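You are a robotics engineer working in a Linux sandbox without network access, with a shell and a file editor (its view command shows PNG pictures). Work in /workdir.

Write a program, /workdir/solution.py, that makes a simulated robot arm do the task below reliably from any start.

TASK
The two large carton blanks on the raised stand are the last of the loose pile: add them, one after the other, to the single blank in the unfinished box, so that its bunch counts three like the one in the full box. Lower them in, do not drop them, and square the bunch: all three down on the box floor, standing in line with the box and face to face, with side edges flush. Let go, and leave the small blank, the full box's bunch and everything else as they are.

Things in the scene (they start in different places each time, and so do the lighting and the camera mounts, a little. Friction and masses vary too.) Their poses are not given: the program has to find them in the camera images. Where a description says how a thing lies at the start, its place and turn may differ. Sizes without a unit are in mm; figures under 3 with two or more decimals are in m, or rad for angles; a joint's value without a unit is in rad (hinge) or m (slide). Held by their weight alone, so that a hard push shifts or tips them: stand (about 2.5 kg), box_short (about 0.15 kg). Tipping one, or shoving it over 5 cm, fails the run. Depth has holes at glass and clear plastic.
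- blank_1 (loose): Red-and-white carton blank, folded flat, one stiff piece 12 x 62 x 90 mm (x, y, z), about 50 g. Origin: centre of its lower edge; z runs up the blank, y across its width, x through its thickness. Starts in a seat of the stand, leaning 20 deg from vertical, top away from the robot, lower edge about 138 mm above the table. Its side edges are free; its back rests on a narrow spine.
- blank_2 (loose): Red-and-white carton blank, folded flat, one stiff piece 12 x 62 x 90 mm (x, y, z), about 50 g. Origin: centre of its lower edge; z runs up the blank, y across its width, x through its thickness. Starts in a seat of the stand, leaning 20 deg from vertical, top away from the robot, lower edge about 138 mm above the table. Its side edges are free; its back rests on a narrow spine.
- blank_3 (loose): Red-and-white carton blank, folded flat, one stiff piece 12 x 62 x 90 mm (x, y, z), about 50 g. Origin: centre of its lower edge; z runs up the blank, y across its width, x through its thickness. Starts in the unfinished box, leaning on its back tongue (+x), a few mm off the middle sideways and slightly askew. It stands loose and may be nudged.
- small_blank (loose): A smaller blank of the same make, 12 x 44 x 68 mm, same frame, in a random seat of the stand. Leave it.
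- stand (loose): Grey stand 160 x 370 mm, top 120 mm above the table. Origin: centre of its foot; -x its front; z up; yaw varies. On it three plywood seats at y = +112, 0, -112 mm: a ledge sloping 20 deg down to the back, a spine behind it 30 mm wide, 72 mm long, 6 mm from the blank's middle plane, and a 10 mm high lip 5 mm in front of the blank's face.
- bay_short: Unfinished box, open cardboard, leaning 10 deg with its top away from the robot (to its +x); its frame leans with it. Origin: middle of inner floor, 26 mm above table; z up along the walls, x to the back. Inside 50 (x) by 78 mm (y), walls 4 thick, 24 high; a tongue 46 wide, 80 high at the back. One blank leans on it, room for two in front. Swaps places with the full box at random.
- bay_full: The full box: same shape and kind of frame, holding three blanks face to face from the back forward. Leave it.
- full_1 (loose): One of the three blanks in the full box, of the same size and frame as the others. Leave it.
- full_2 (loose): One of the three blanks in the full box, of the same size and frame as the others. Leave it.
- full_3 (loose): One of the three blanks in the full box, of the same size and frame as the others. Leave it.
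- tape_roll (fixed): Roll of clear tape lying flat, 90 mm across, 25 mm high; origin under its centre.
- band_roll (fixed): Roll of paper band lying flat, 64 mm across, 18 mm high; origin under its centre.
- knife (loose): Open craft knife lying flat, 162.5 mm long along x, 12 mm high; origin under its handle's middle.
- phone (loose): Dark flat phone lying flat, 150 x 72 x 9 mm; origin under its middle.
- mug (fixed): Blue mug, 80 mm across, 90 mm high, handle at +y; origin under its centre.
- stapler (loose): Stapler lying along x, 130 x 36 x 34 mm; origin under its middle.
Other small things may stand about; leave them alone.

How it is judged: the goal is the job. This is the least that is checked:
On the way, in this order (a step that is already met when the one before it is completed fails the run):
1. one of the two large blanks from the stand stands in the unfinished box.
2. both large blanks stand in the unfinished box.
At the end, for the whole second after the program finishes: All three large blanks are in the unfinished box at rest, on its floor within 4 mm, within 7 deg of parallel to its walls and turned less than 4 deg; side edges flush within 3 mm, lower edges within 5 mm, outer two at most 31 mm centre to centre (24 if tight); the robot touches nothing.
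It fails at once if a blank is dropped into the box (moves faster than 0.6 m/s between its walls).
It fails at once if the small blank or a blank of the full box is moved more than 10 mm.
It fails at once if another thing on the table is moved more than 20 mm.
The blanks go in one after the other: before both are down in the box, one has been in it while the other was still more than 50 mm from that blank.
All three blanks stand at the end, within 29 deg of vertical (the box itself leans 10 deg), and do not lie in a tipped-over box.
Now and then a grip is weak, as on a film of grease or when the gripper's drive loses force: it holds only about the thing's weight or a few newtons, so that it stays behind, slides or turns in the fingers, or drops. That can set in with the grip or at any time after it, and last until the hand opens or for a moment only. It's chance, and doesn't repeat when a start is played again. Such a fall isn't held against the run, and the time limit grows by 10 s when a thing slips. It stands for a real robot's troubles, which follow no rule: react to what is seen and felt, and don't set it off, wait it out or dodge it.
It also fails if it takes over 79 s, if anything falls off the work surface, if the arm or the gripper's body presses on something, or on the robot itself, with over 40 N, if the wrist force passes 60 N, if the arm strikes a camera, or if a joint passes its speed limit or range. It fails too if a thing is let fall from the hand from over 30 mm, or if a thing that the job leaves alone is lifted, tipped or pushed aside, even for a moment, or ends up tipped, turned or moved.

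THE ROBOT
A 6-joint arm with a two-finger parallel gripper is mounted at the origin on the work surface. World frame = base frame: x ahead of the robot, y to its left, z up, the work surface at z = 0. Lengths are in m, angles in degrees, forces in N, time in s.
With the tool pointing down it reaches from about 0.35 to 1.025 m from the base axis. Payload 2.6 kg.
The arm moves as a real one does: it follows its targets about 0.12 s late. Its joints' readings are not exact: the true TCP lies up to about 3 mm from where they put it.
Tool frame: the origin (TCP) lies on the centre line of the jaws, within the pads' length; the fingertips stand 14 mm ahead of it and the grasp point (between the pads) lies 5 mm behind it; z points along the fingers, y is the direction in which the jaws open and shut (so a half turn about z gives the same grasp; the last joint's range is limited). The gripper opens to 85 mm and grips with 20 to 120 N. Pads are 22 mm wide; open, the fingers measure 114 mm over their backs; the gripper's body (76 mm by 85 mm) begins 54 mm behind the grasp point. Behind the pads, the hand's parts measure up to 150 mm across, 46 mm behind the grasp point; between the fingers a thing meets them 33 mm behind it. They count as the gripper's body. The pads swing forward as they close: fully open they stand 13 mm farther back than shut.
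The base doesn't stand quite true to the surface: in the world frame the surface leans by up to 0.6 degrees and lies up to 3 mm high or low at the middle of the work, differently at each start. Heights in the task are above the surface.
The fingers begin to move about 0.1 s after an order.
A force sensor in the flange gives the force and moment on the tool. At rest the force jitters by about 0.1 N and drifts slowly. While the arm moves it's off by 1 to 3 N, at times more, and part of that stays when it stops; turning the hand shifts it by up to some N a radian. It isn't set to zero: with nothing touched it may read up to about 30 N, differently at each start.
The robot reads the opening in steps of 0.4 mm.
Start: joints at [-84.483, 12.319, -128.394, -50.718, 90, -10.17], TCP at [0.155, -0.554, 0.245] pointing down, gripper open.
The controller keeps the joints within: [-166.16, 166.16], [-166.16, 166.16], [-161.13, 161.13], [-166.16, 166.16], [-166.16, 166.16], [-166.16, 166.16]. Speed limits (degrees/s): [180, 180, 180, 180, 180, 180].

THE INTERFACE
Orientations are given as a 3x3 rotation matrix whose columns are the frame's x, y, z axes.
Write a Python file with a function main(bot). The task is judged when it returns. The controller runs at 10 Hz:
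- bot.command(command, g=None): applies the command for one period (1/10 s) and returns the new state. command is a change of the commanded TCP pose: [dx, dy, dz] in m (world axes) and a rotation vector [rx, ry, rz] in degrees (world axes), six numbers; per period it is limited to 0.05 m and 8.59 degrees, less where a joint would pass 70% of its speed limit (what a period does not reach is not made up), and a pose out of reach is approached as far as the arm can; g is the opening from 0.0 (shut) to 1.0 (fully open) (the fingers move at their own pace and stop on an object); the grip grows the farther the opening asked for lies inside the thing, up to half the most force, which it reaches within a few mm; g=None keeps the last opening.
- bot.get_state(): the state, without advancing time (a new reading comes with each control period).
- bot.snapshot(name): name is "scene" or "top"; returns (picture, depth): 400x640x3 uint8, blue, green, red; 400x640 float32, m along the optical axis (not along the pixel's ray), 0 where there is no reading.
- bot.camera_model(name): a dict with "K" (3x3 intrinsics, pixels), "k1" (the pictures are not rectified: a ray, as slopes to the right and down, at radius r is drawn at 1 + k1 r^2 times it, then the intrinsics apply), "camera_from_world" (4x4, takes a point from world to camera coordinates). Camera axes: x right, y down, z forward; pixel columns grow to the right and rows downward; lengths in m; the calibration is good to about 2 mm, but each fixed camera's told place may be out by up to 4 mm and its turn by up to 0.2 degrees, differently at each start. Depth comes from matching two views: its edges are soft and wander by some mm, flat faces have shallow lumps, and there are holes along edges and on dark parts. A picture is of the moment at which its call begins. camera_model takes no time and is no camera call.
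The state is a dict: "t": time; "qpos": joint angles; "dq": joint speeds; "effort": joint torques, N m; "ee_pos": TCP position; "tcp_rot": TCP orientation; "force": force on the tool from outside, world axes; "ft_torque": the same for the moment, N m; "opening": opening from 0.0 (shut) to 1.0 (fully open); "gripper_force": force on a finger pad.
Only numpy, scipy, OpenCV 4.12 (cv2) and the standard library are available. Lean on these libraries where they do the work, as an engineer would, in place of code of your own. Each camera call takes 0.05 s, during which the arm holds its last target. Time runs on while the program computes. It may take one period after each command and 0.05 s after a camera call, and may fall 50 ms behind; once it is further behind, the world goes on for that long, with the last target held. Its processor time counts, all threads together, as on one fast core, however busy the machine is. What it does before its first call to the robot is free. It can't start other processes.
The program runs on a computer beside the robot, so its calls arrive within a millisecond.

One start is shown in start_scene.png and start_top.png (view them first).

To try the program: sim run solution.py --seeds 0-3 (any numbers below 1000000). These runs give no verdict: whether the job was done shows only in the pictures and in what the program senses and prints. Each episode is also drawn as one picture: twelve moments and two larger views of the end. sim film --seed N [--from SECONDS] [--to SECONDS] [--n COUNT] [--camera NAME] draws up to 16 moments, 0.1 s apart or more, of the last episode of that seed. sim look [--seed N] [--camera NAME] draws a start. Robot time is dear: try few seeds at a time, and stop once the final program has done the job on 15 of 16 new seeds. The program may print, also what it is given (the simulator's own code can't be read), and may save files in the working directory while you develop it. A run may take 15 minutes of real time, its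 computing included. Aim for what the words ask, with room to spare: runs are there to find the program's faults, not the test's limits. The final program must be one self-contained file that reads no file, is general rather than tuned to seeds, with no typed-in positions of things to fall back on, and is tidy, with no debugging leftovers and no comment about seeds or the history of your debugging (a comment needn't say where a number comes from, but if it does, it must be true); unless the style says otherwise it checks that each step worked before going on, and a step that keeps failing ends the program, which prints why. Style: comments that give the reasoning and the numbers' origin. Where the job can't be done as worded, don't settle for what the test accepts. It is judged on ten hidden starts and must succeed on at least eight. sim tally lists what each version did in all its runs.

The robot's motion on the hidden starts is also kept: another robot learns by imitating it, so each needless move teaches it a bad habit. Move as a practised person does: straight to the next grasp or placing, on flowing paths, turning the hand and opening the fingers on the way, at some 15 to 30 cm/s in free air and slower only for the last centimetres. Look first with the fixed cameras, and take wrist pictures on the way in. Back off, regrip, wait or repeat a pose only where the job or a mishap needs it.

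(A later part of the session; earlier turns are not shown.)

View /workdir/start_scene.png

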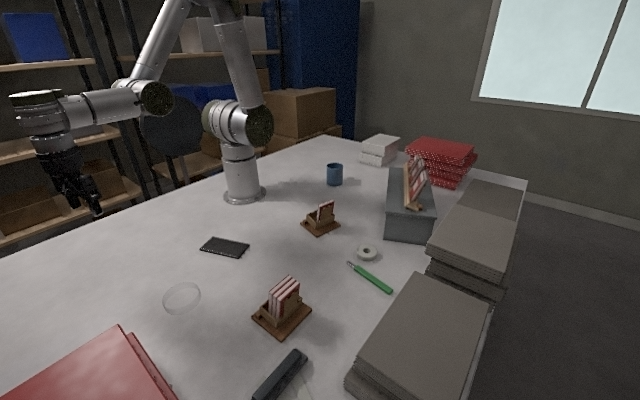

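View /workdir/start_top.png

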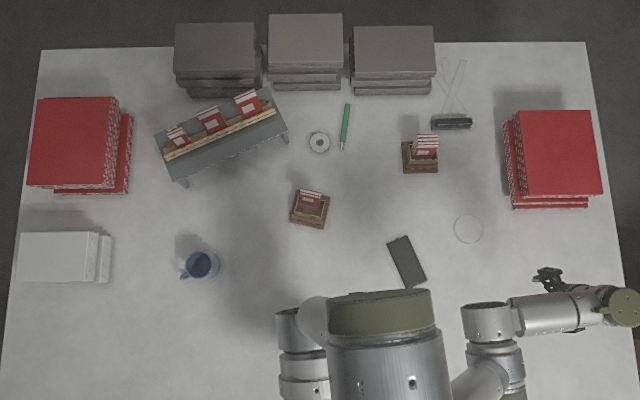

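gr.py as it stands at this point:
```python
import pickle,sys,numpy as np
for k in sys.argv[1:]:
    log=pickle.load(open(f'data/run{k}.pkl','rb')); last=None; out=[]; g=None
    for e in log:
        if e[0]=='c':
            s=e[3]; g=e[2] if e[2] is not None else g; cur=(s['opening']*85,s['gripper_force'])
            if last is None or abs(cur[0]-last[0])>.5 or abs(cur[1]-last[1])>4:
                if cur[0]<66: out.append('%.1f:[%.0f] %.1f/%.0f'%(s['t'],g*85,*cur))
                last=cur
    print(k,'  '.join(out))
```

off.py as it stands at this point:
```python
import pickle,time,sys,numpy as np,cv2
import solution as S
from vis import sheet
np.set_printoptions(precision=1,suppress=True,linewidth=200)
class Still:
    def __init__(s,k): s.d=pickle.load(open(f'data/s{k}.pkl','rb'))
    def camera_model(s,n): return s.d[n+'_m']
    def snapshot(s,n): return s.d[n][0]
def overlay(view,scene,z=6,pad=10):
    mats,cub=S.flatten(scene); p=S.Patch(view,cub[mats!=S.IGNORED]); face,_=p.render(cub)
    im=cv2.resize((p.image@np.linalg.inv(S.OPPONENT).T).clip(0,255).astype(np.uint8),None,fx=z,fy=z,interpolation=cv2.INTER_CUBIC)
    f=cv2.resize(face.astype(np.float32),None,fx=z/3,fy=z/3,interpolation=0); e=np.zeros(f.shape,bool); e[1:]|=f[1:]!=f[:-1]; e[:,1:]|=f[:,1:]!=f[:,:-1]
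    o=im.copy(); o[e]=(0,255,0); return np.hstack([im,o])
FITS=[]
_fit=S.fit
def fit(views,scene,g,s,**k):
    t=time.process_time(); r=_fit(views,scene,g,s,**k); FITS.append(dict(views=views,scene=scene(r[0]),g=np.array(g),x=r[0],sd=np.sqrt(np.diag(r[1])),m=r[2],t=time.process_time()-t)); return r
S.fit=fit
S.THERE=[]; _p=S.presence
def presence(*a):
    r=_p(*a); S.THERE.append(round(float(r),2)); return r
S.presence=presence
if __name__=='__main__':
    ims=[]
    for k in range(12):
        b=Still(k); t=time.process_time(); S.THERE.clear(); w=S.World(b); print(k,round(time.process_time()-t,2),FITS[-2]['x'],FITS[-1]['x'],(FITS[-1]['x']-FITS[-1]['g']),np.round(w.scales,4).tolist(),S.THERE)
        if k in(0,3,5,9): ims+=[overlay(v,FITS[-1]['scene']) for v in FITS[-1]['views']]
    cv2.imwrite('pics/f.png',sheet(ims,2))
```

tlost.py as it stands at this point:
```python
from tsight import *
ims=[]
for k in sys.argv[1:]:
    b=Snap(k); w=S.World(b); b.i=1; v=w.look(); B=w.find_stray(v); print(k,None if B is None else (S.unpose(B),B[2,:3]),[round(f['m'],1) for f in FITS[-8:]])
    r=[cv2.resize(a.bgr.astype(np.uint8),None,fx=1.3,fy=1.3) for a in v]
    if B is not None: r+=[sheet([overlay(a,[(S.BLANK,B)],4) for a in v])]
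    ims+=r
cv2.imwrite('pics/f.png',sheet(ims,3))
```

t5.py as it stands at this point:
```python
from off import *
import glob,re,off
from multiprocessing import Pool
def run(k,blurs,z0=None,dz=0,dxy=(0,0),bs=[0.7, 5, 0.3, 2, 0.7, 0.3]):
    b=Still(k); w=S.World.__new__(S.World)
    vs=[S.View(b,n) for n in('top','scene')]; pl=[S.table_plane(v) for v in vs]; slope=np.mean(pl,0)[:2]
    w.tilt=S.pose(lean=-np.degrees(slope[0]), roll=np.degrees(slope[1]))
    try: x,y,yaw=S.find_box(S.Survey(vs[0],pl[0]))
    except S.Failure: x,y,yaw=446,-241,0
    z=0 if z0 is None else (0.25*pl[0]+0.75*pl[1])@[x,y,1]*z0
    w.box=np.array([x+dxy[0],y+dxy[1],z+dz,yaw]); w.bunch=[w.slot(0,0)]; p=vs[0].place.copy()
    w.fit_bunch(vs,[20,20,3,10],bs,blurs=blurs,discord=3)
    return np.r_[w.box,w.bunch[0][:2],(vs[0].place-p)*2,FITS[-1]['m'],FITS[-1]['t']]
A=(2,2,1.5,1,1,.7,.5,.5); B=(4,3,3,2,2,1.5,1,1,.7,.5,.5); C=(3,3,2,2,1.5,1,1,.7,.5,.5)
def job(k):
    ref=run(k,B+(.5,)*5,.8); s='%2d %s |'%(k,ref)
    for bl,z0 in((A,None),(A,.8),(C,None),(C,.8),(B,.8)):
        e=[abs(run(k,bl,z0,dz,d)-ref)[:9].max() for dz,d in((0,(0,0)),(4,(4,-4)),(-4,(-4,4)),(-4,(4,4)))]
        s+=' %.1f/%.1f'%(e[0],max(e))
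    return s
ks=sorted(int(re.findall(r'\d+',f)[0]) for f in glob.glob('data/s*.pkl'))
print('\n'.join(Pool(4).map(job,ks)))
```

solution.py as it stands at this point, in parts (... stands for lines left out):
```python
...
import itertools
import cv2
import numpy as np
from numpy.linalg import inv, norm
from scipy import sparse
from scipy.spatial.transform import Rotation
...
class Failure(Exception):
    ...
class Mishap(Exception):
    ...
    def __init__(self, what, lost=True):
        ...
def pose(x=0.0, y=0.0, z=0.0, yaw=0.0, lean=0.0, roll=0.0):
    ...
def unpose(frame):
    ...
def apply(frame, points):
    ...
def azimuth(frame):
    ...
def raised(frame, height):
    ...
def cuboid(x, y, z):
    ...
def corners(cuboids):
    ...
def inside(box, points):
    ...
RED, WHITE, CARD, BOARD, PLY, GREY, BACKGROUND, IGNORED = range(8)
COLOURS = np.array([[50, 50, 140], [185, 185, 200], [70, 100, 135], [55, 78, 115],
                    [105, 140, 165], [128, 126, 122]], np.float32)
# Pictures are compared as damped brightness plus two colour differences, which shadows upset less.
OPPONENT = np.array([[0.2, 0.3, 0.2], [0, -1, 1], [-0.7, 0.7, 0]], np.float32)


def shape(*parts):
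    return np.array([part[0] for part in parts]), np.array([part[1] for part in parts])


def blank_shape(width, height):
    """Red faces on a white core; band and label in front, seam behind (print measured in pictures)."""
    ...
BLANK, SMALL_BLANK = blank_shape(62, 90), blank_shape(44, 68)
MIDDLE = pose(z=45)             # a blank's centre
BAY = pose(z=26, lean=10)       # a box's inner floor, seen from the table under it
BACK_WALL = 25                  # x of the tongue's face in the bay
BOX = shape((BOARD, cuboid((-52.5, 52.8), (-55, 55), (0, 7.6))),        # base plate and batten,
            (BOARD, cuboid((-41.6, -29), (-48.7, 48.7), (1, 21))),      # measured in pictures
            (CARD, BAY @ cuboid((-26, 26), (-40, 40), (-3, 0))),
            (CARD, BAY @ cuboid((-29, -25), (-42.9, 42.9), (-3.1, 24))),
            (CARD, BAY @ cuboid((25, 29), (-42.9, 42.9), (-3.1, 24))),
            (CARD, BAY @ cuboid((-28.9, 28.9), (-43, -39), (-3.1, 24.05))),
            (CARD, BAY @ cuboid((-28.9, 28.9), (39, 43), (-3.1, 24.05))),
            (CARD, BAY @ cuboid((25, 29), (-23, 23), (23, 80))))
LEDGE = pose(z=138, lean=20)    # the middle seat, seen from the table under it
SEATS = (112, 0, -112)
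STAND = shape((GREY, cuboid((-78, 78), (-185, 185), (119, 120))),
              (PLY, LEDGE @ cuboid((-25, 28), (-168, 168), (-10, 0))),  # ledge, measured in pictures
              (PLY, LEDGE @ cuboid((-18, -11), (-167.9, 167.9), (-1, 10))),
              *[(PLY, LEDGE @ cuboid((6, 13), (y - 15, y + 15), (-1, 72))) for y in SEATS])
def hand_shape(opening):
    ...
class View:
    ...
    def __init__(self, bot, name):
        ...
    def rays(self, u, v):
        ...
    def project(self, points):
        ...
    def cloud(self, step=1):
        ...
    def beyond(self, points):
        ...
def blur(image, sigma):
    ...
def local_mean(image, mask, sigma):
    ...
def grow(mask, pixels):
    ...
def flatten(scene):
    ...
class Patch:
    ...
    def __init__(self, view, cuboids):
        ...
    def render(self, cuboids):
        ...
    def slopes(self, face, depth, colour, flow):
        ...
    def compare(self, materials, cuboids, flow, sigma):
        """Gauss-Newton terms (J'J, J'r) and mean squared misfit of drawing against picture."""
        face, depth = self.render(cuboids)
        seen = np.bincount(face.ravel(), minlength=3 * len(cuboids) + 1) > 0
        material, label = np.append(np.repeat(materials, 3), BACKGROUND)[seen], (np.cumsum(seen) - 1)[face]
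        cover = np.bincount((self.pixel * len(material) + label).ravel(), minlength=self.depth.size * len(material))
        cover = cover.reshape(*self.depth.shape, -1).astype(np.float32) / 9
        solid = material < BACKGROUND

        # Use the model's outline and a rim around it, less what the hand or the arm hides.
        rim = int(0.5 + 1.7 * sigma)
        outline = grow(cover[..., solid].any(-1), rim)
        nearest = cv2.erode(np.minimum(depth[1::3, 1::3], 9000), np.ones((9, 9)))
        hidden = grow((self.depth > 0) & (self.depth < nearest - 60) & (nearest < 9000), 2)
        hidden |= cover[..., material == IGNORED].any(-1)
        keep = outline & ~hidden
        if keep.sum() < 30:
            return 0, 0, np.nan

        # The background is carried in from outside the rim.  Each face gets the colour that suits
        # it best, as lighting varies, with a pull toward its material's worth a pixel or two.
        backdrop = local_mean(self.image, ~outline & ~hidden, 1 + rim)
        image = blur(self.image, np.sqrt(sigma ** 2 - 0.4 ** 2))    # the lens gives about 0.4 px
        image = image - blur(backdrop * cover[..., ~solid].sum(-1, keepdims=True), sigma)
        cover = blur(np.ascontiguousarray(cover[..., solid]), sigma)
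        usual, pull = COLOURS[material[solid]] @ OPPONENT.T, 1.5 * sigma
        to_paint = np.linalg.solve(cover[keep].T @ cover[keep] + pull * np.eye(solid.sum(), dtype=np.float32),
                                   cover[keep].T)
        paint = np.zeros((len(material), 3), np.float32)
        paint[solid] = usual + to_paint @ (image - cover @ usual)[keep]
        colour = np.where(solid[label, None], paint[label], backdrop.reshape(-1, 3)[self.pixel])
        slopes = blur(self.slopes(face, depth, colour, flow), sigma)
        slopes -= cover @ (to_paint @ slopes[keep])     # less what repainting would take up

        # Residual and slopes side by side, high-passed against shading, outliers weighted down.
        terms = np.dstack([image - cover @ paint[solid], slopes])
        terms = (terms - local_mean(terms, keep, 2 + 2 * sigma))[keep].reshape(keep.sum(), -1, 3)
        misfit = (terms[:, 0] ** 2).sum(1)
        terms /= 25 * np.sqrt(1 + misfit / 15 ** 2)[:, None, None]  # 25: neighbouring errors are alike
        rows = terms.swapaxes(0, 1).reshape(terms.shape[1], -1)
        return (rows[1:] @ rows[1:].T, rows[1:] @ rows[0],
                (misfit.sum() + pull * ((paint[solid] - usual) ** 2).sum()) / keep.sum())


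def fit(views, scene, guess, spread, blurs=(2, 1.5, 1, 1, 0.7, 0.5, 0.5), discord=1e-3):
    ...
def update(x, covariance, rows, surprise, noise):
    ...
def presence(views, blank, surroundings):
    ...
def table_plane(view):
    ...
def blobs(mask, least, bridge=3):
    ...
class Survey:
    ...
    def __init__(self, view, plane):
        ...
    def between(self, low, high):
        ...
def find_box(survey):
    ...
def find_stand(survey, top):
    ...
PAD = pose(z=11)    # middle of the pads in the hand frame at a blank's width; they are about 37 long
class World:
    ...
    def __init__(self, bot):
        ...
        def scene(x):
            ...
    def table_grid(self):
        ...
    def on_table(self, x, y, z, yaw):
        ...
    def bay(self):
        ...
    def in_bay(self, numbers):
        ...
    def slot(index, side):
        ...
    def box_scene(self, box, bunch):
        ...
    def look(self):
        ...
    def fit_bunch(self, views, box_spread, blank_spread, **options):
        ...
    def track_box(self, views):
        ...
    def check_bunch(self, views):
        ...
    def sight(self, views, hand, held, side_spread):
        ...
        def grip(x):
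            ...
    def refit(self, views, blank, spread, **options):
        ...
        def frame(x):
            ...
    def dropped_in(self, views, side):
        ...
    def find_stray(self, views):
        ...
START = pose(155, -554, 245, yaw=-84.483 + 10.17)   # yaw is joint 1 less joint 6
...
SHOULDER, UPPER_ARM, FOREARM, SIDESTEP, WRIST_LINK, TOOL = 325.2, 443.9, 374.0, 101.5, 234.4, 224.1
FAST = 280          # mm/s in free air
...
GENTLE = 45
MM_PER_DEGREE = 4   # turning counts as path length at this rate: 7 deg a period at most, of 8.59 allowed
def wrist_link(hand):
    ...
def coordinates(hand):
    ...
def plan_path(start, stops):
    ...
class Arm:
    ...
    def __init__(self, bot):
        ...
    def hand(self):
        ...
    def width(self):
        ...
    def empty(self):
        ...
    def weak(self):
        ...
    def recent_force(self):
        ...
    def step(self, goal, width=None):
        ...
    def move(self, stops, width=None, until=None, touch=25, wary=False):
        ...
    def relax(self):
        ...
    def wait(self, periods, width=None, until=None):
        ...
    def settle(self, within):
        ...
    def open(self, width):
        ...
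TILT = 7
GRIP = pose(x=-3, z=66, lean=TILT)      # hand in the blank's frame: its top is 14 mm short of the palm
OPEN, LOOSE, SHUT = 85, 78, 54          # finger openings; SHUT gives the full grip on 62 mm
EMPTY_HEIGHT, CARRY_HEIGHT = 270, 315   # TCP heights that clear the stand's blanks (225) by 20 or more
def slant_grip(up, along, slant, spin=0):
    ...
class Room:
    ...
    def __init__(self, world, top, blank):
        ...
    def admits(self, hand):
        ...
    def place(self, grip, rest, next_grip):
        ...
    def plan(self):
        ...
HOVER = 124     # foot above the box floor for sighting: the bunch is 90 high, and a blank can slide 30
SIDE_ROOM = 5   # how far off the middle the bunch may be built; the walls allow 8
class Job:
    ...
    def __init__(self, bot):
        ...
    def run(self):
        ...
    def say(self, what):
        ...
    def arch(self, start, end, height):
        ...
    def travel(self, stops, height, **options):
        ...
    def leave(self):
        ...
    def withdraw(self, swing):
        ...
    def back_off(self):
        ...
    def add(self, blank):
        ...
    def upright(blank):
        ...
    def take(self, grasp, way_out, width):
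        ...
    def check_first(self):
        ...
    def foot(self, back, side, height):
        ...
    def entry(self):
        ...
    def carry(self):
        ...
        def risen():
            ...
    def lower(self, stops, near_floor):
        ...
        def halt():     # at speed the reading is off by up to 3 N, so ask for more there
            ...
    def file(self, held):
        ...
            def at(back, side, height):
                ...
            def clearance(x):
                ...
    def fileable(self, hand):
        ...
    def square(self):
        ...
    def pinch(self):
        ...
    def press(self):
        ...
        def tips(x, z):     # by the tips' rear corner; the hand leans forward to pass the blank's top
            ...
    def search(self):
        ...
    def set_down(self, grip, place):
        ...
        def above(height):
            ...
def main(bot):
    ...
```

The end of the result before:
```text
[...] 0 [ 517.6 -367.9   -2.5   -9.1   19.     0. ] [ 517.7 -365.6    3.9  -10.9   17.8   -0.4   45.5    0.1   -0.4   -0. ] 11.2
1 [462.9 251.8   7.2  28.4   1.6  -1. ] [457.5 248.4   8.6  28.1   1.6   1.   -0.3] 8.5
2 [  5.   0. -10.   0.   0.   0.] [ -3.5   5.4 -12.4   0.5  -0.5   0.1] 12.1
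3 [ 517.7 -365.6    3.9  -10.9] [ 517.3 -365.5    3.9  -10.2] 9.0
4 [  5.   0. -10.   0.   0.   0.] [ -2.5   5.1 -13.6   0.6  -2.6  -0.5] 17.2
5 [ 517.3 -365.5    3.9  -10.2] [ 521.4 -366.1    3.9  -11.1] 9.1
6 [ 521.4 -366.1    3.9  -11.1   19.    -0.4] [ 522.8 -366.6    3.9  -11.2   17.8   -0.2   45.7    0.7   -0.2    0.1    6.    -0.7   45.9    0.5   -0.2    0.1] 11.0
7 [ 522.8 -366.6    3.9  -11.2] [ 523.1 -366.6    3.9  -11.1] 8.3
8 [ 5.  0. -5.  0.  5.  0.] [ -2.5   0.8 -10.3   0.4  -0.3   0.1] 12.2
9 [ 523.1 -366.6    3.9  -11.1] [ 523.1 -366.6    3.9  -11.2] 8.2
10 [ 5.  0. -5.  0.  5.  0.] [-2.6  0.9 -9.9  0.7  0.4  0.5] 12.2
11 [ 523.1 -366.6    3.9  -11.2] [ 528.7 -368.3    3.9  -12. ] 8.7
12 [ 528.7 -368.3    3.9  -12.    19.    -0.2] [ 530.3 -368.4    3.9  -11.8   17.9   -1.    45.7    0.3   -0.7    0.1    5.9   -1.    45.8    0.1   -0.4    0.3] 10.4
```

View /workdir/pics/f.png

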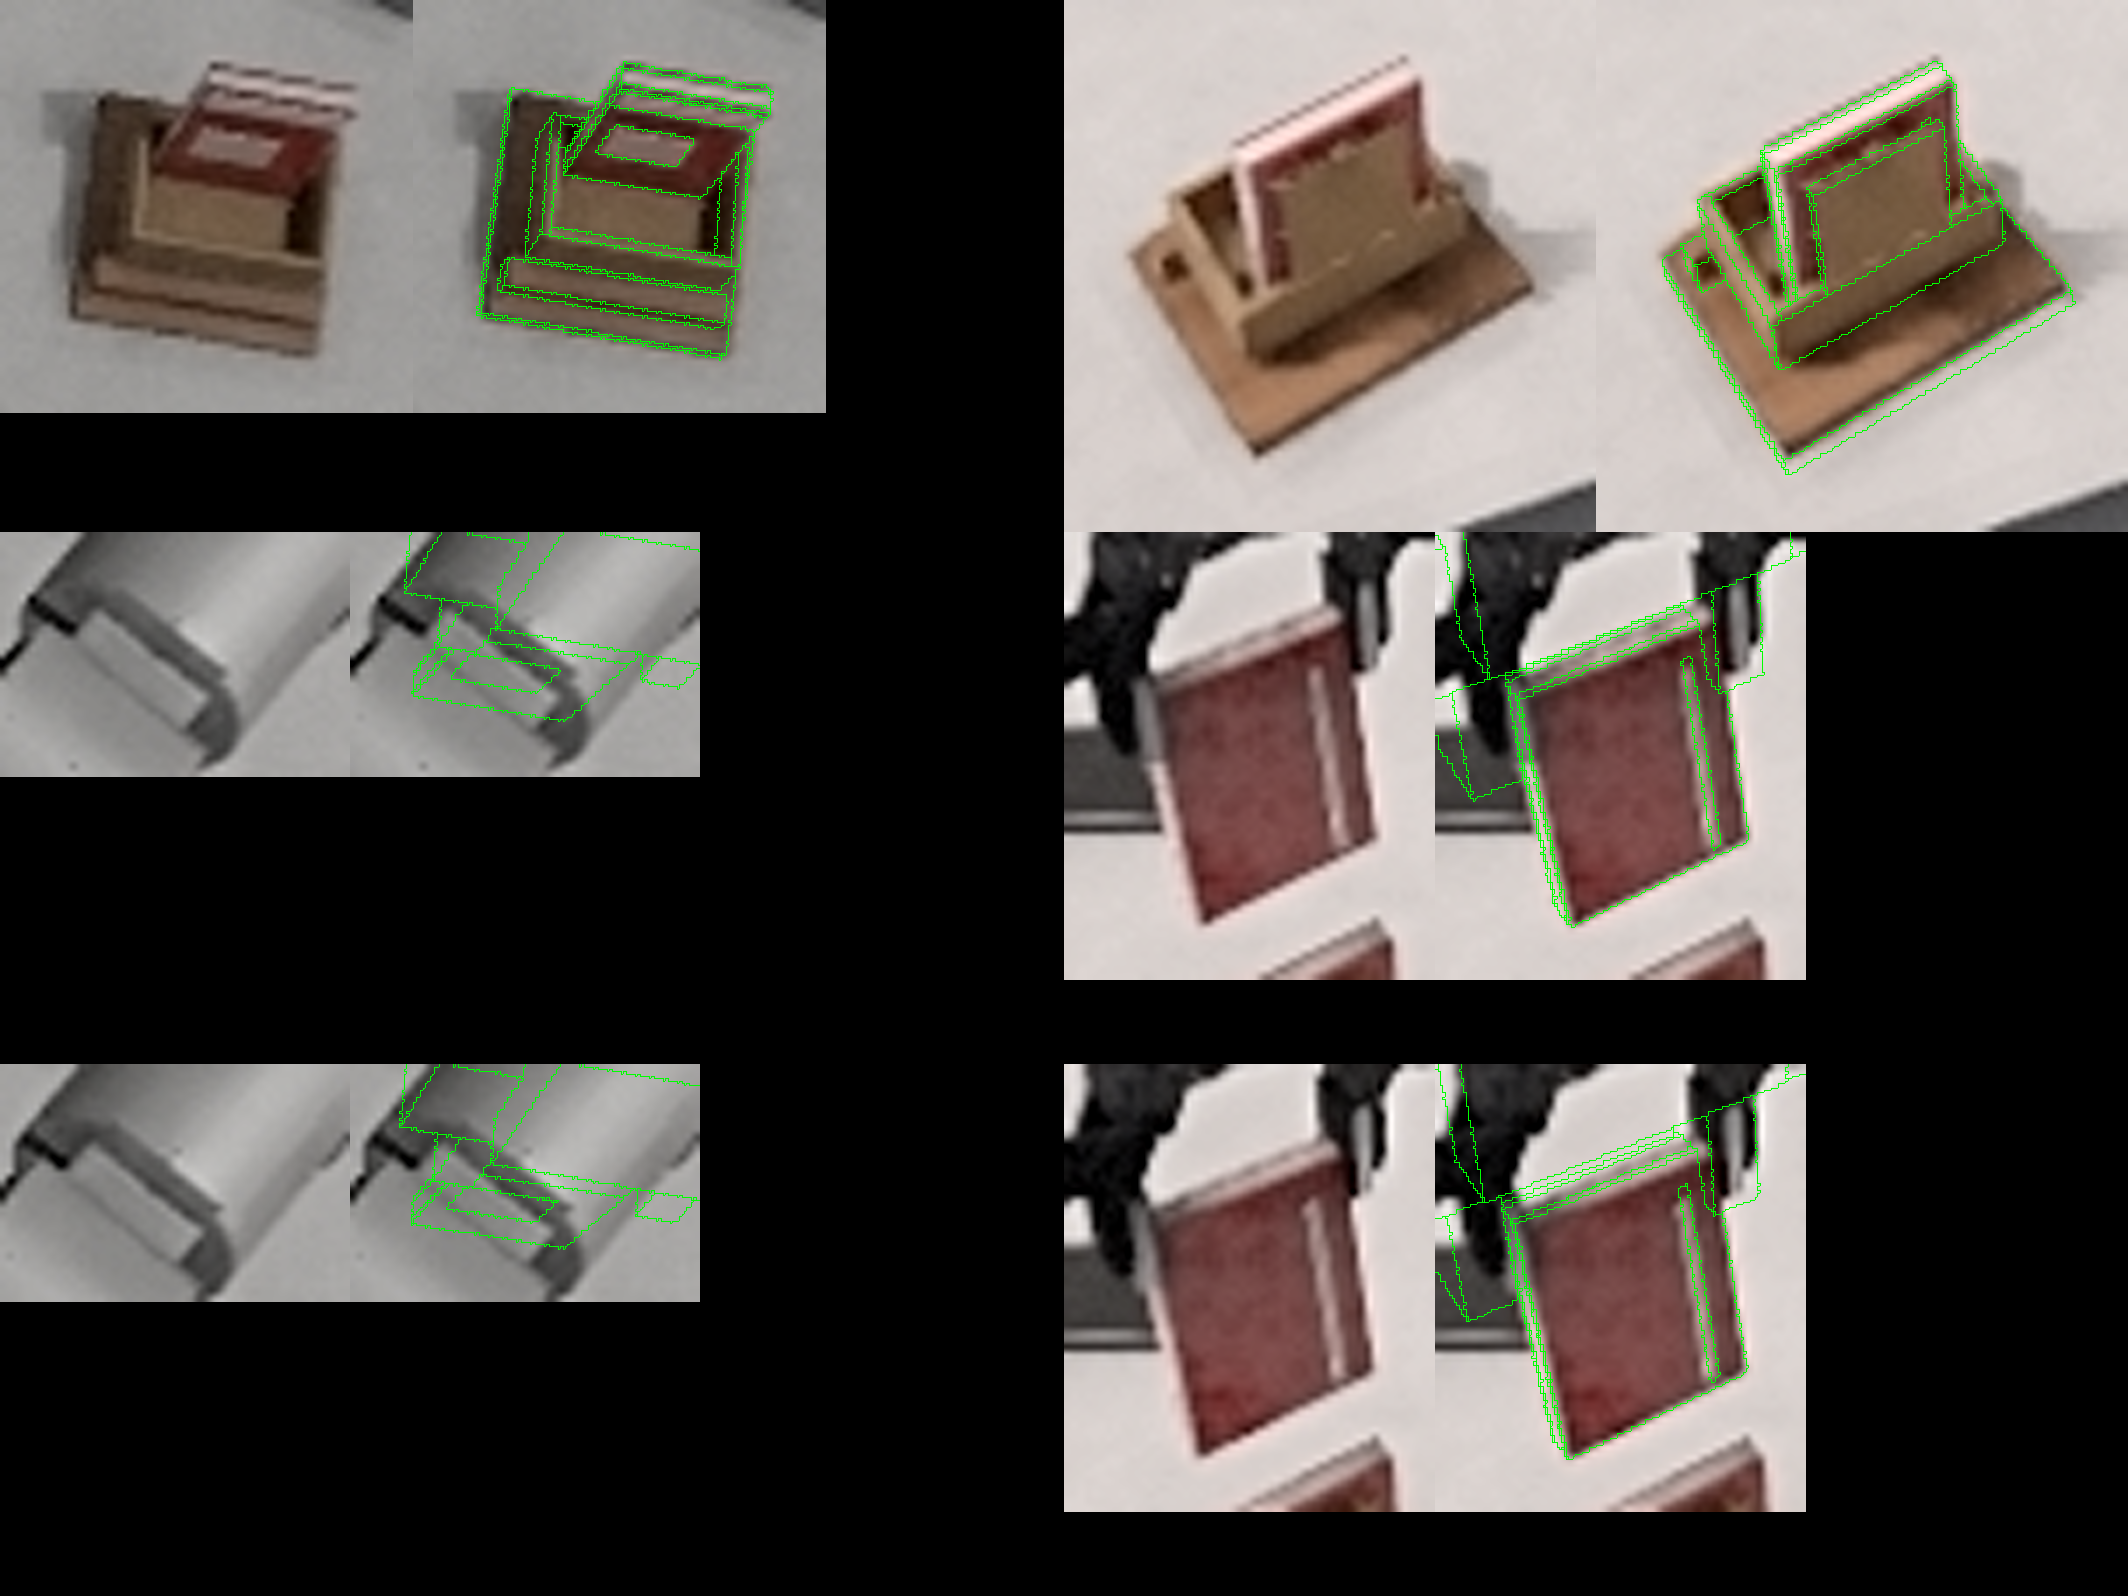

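```bash
cd /workdir && export OMP_NUM_THREADS=1 OPENBLAS_NUM_THREADS=1 && python - <<'E'
import pickle
for k in (124,105,12,13,14,16):
    try: log=pickle.load(open(f'data/run{k}.pkl','rb'))
    except Exception as e: print(k,e); continue
    d={'state':[e for e in log if e[0]=='s'][0][1]}
    for n in('top','scene'):
        d[n+'_m']=[e for e in log if e[0]=='m' and e[1]==n][0][2]; d[n]=[[e for e in log if e[0]=='p' and e[1]==n][0][2]]
    pickle.dump(d,open(f'data/s{k}.pkl','wb'))
E
cat > t10.py <<'E'
exec(open('t5.py').read().split('def job')[0])
k=124; b=Still(k); vs=[S.View(b,n) for n in('top','scene')]; print([S.table_plane(v)@[517,-366,1] for v in vs])
for n in range(1,12): print(B[:n],run(k,B[:n],1))
ims=[]
for bl in (A,B,(1,1,.7,.5,.5,.5),B+(.5,)*10):
    print(bl,run(k,bl,1)); ims+=[overlay(v,FITS[-1]['scene'],7) for v in FITS[-1]['views']]
cv2.imwrite('pics/f.png',sheet(ims,2))
E
python t10.py
```

View /workdir/pics/f.png

```text
[np.float64(-3.917732391328403), np.float64(-2.0762481194415376)]
(4,) [ 517.9 -364.8    0.   -10.    19.    -2.5   -0.5    0.8    0.5    6.7    0. ]
(4, 3) [ 517.6 -364.     0.6   -9.8   19.    -3.7   -0.2   -0.1    0.9    6.6    0.1]
(4, 3, 3) [ 517.4 -363.8    0.8   -9.7   19.    -3.8   -0.3   -0.1    0.9    6.5    0.1]
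(4, 3, 3, 2) [ 517.4 -363.8    1.1  -10.    18.6   -2.9    0.    -0.5    0.9    7.7    0.1]
(4, 3, 3, 2, 2) [ 517.3 -363.8    1.3  -10.    18.5   -2.7    0.    -0.6    1.1    7.7    0.2]
(4, 3, 3, 2, 2, 1.5) [ 517.3 -363.9    1.8  -10.2   18.1   -2.3   -0.1   -0.5    1.1    8.3    0.2]
(4, 3, 3, 2, 2, 1.5, 1) [ 517.5 -364.4    2.6  -10.4   17.9   -1.6    0.4   -0.5    1.3    9.3    0.2]
(4, 3, 3, 2, 2, 1.5, 1, 1) [ 517.3 -364.7    2.8  -10.5   18.    -1.2    0.3   -0.3    1.4    9.1    0.2]
(4, 3, 3, 2, 2, 1.5, 1, 1, 0.7) [ 517.6 -365.2    3.5  -10.7   17.9   -0.7    0.9   -0.6    1.8   10.1    0.2]
(4, 3, 3, 2, 2, 1.5, 1, 1, 0.7, 0.5) [ 517.7 -365.5    3.7  -10.8   17.8   -0.5    1.2   -0.5    2.2   11.3    0.3]
(4, 3, 3, 2, 2, 1.5, 1, 1, 0.7, 0.5, 0.5) [ 517.7 -365.6    3.9  -10.9   17.8   -0.4    1.3   -0.4    2.3   11.2    0.3]
(2, 2, 1.5, 1, 1, 0.7, 0.5, 0.5) [ 514.9 -364.3   -4.1  -10.9   20.7   -2.1   -3.     3.1   -1.3   12.6    0.2]
(4, 3, 3, 2, 2, 1.5, 1, 1, 0.7, 0.5, 0.5) [ 517.7 -365.6    3.9  -10.9   17.8   -0.4    1.3   -0.4    2.3   11.2    0.3]
(1, 1, 0.7, 0.5, 0.5, 0.5) [ 514.6 -364.4   -5.2  -10.8   20.6   -2.    -4.     4.    -2.1   12.6    0.1]
(4, 3, 3, 2, 2, 1.5, 1, 1, 0.7, 0.5, 0.5, 0.5, 0.5, 0.5, 0.5, 0.5, 0.5, 0.5, 0.5, 0.5, 0.5) [ 516.6 -365.9    2.9  -10.9   18.3    0.    -0.3    1.2    2.    11.2    0.5]
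```

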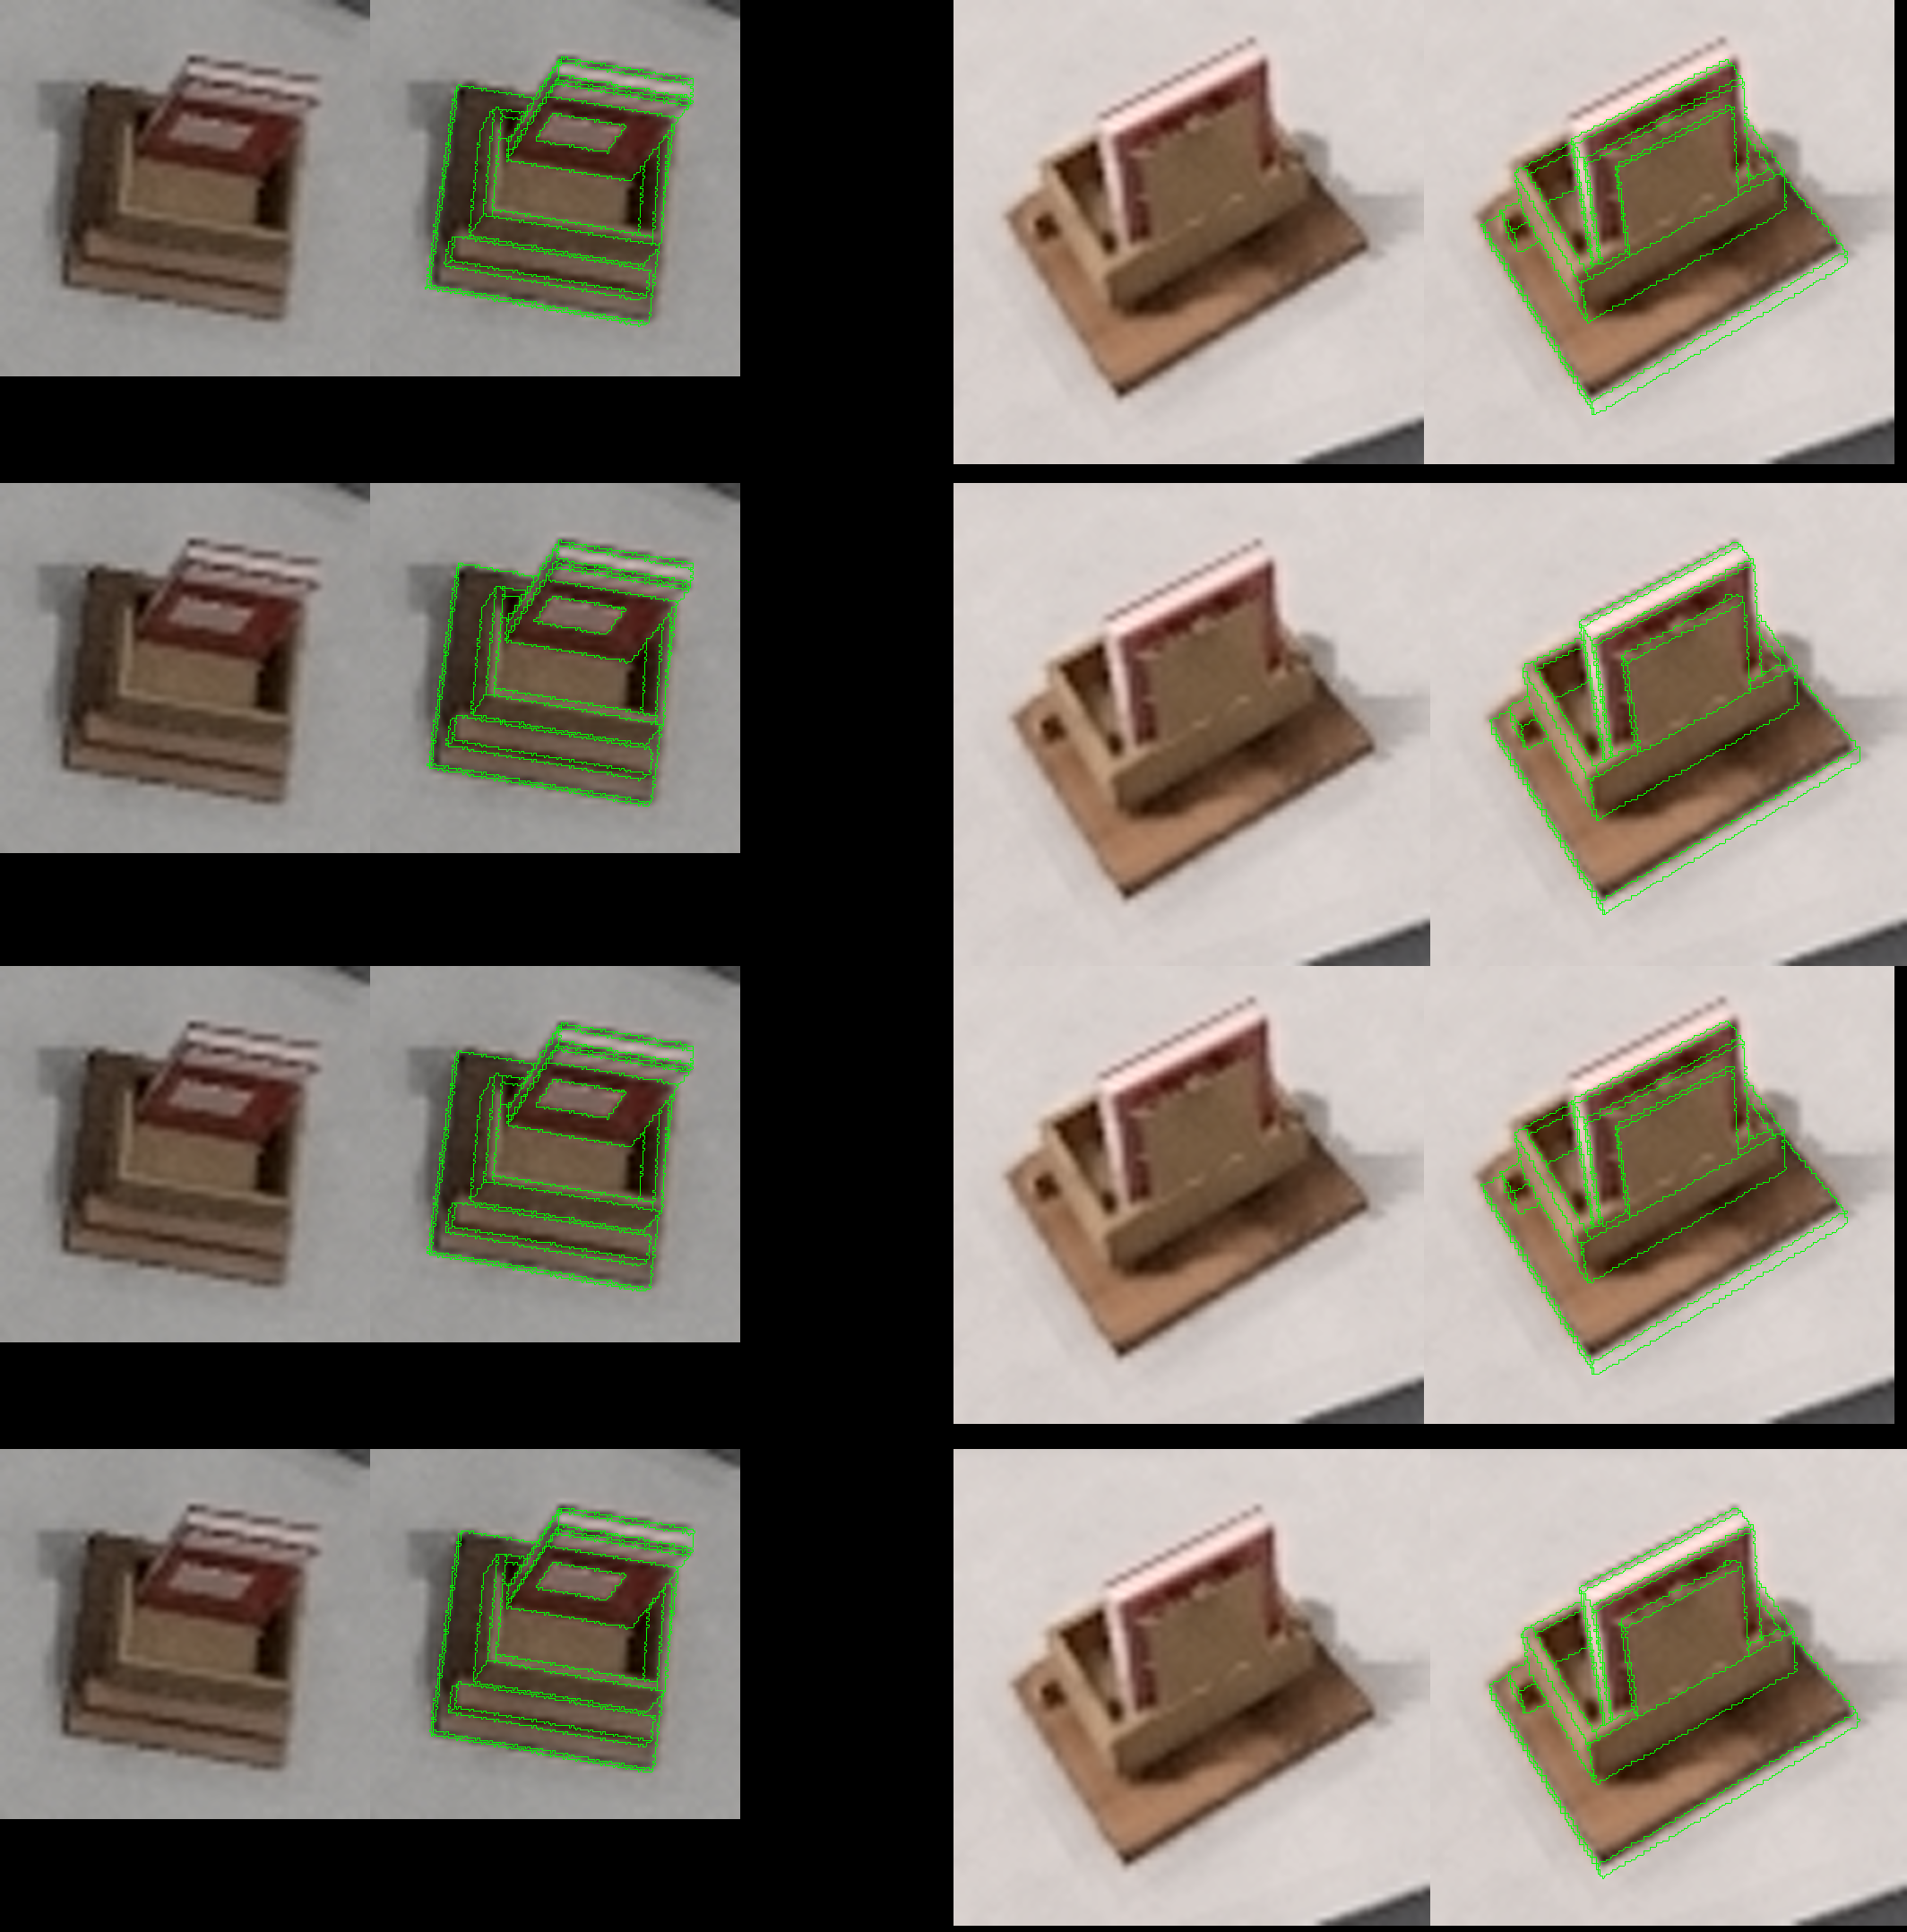

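```bash
cd /workdir && export OMP_NUM_THREADS=1 OPENBLAS_NUM_THREADS=1 && cat > t11.py <<'E'
exec(open('t5.py').read().split('def job')[0])
ims=[]
for k in (124,17,28,42):
    print(k,run(k,B,1)); f=FITS[-1]; v=f['views'][1]
    m,c=S.flatten(f['scene']); p=S.Patch(v,c); im=(p.image@np.linalg.inv(S.OPPONENT).T).clip(0,255).astype(np.uint8)
    o=overlay(v,f['scene'],12); o[:,:o.shape[1]//2]=cv2.resize(im,None,fx=12,fy=12,interpolation=0); ims.append(o)
cv2.imwrite('pics/f.png',sheet(ims[:3],1))
E
python t11.py
```

View /workdir/pics/f.png

```text
124 [ 517.7 -365.6    3.9  -10.9   17.8   -0.4    1.3   -0.4    2.3   11.2    0.3]
17 [ 513.  -382.    -4.6  -12.4   18.7   -4.     3.7   -3.5   -0.5    7.7    0.3]
28 [ 568.  -344.4    1.    -6.9   18.9    5.1   -0.7    0.1   -1.1    8.9    0.3]
42 [ 423.8 -366.7    1.1    4.5   19.    -5.4    0.6    1.5    0.1    7.6    0.3]
```

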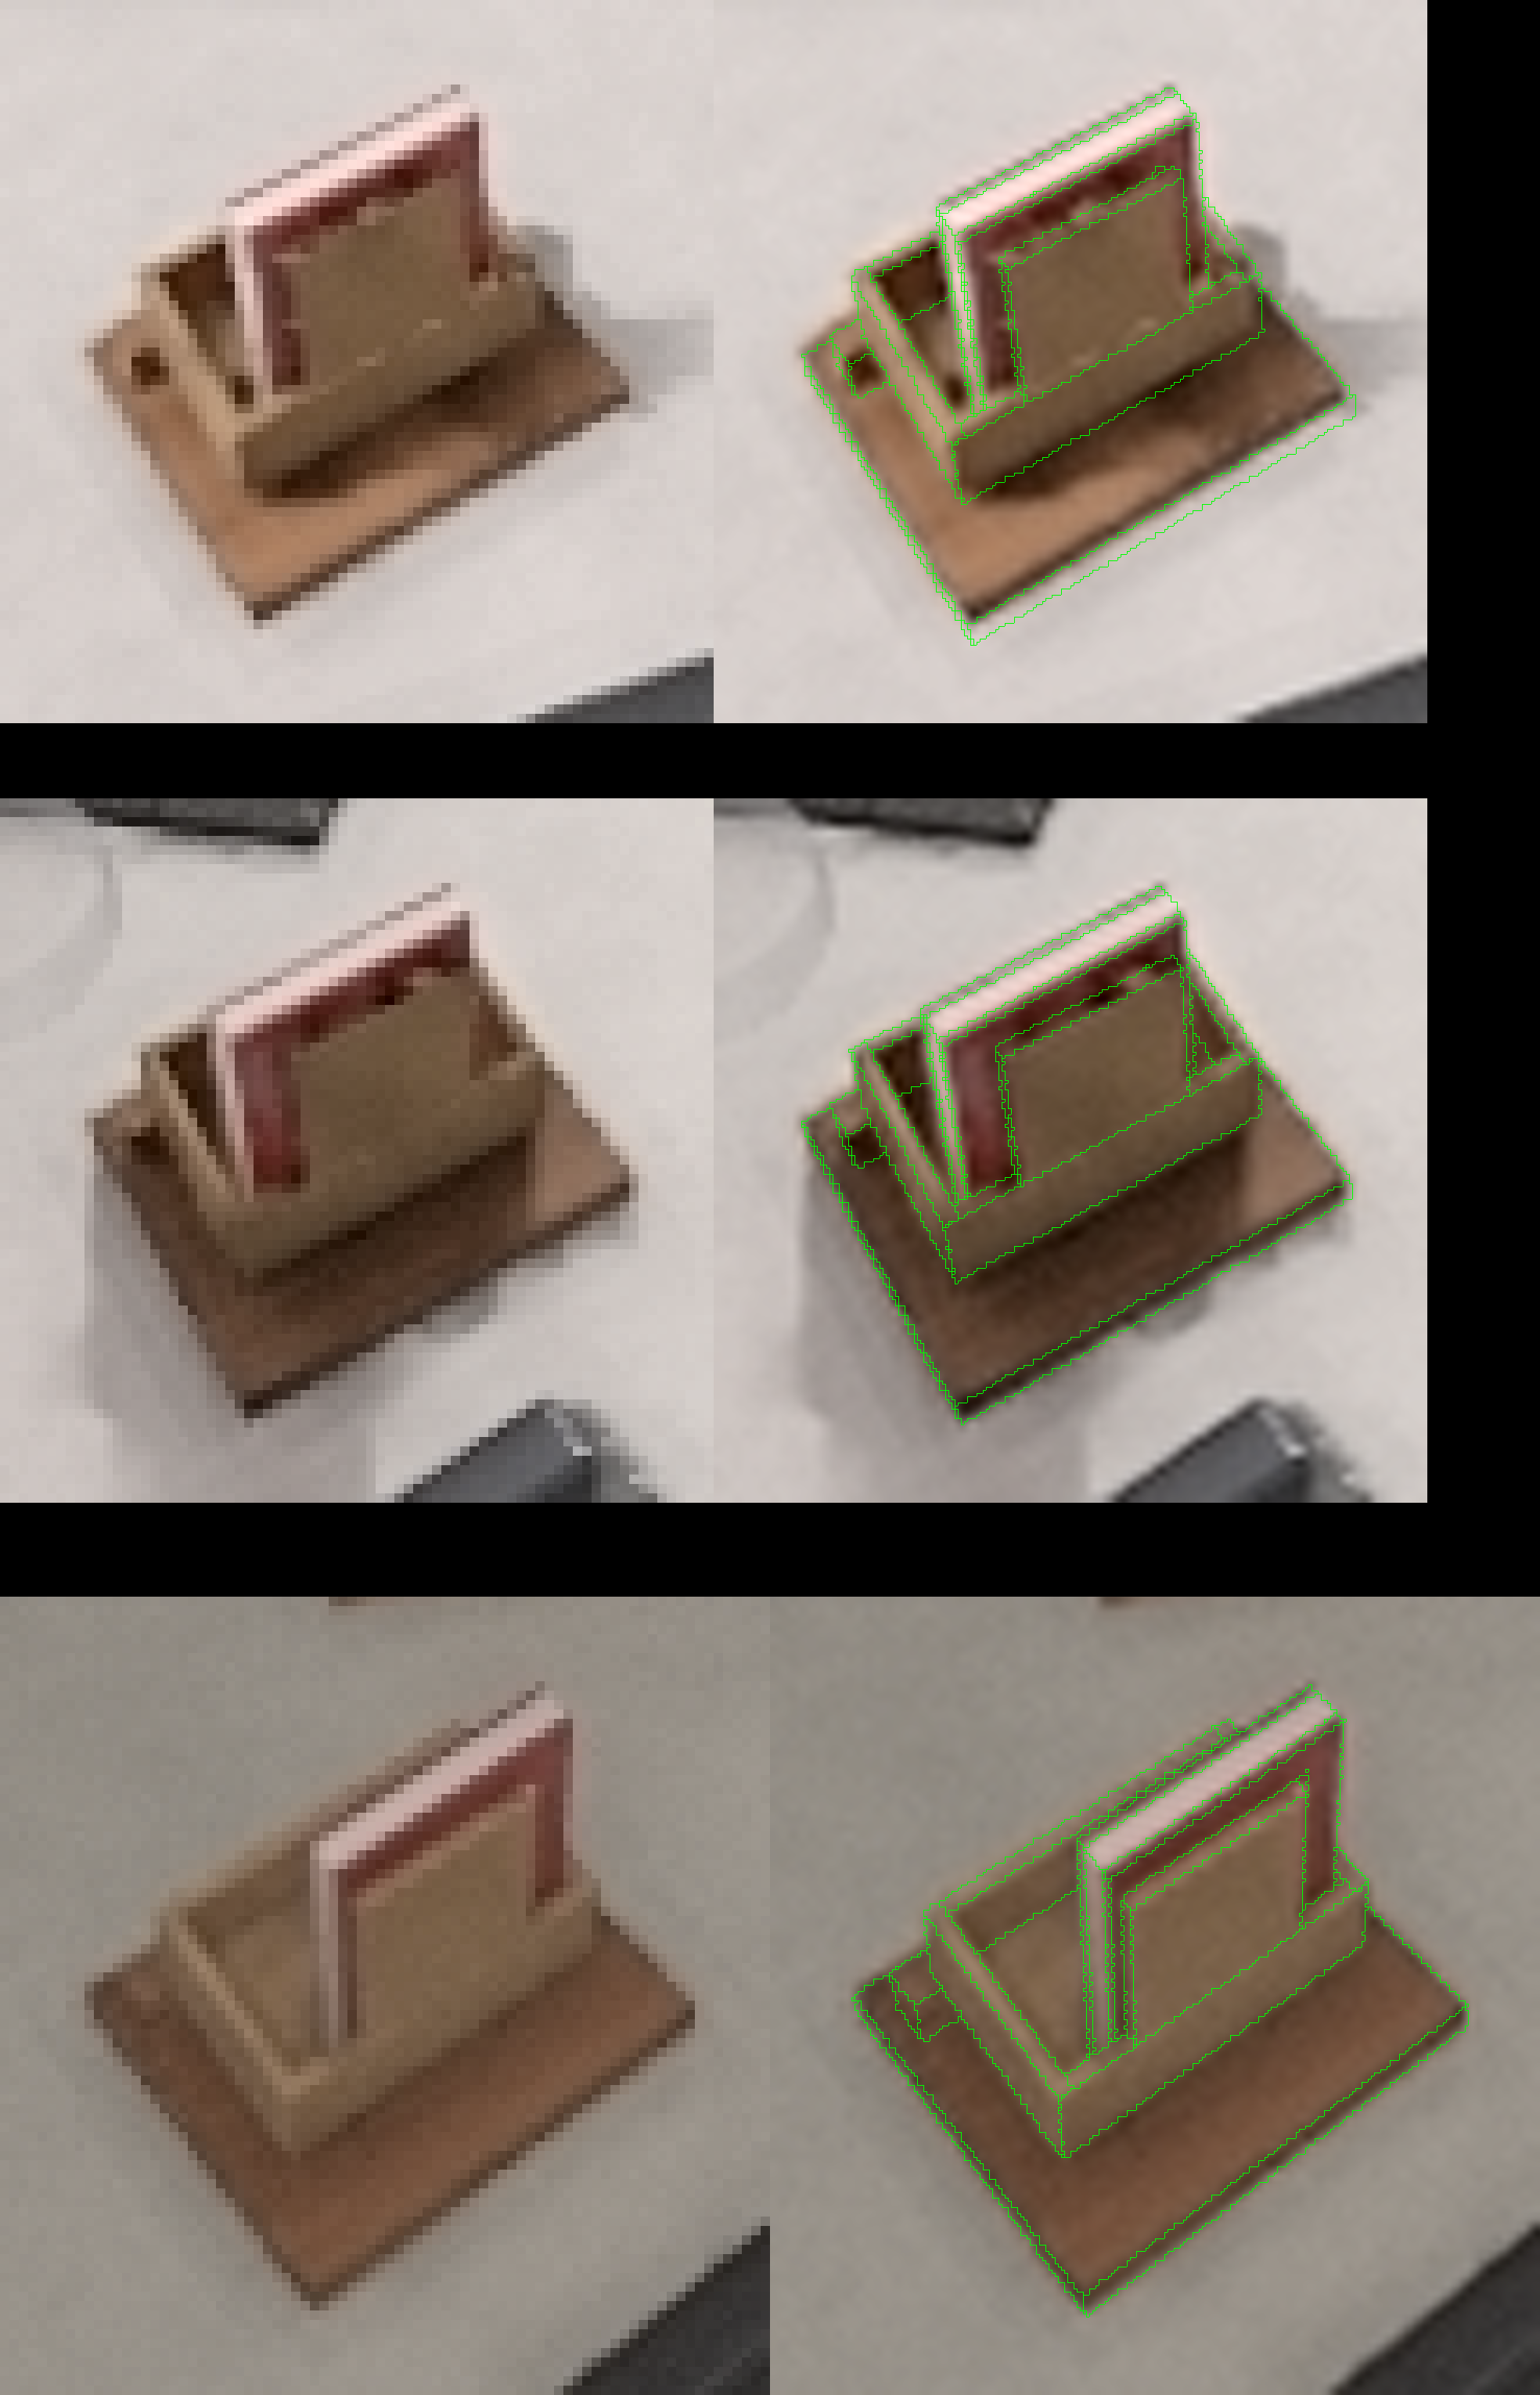

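```bash
cd /workdir && export OMP_NUM_THREADS=1 OPENBLAS_NUM_THREADS=1 && cp solution.py v_final2.py && python - <<'E'
s=open('solution.py').read()
a=s[s.index("        usual, pull = COLOURS"):s.index("        paint = np.zeros((len(material), 3), np.float32)")]
s=s.replace(a,'''        usual, alike = COLOURS[material[solid]] @ OPPONENT.T, material[solid, None] == material[solid]
        pull = inv(np.eye(len(alike)) / PULL(sigma) + alike * SHARED).astype(np.float32)
        to_paint = np.linalg.solve(cover[keep].T @ cover[keep] + pull, cover[keep].T)
''')
s=s.replace("(misfit.sum() + pull * ((paint[solid] - usual) ** 2).sum()) / keep.sum())","(misfit.sum() + np.trace((paint[solid] - usual).T @ pull @ (paint[solid] - usual))) / keep.sum())")
s=s.replace("def shape(*parts):","PULL=lambda s:1.5*s; SHARED=0\n\n\ndef shape(*parts):")
open('solution.py','w').write(s)
E
cat > t12.py <<'E'
exec(open('t5.py').read().split('def job')[0])
CFG=[(1.5,1,0),(3,2,.5),(6,2,.5),(12,2,.5),(6,3,.5),(25,2,.5),(12,1,.5)]
def job(k):
    out=[]
    for a,p,sh in CFG:
        S.PULL=lambda s:a*s**p; S.SHARED=sh
        r=np.array([run(k,B,1,0,d) for d in((0,0),(7,-7),(-7,7),(7,7),(-7,-7))]); r2=np.array([run(k,B,1,dz) for dz in(-5,5)])
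        out.append([np.ptp(r[:,:9],axis=0).max(),abs(r2-r[0])[:,:9].max(),r[0,4],r[0,2]-FITS[-3]['g'][2],r[0,8],r[0,6],r[0,9]])
    return out
ks=sorted(int(re.findall(r'\d+',f)[0]) for f in glob.glob('data/s*.pkl'))
R=np.array(Pool(4).map(job,ks)); np.set_printoptions(precision=2)
for i,c in enumerate(CFG):
    r=R[:,i]; print(c,'spread',np.sort(r[:,0])[-3:],'dz',np.sort(r[:,1])[-3:],'x3',r[:,2].mean().round(2),r[:,2].std().round(2),abs(r[:,2]-19).max().round(1),'z-depth',r[:,3].mean().round(1),r[:,3].std().round(2),abs(r[:,3]).max().round(1),'disc z',r[:,4].mean().round(1),r[:,4].std().round(2),'124:',R[ks.index(124),i])
E
time python t12.py
```

```text
Still running in the background as job /tmp/bash_jobs.1000/60318382c720 (pid 16937).
```

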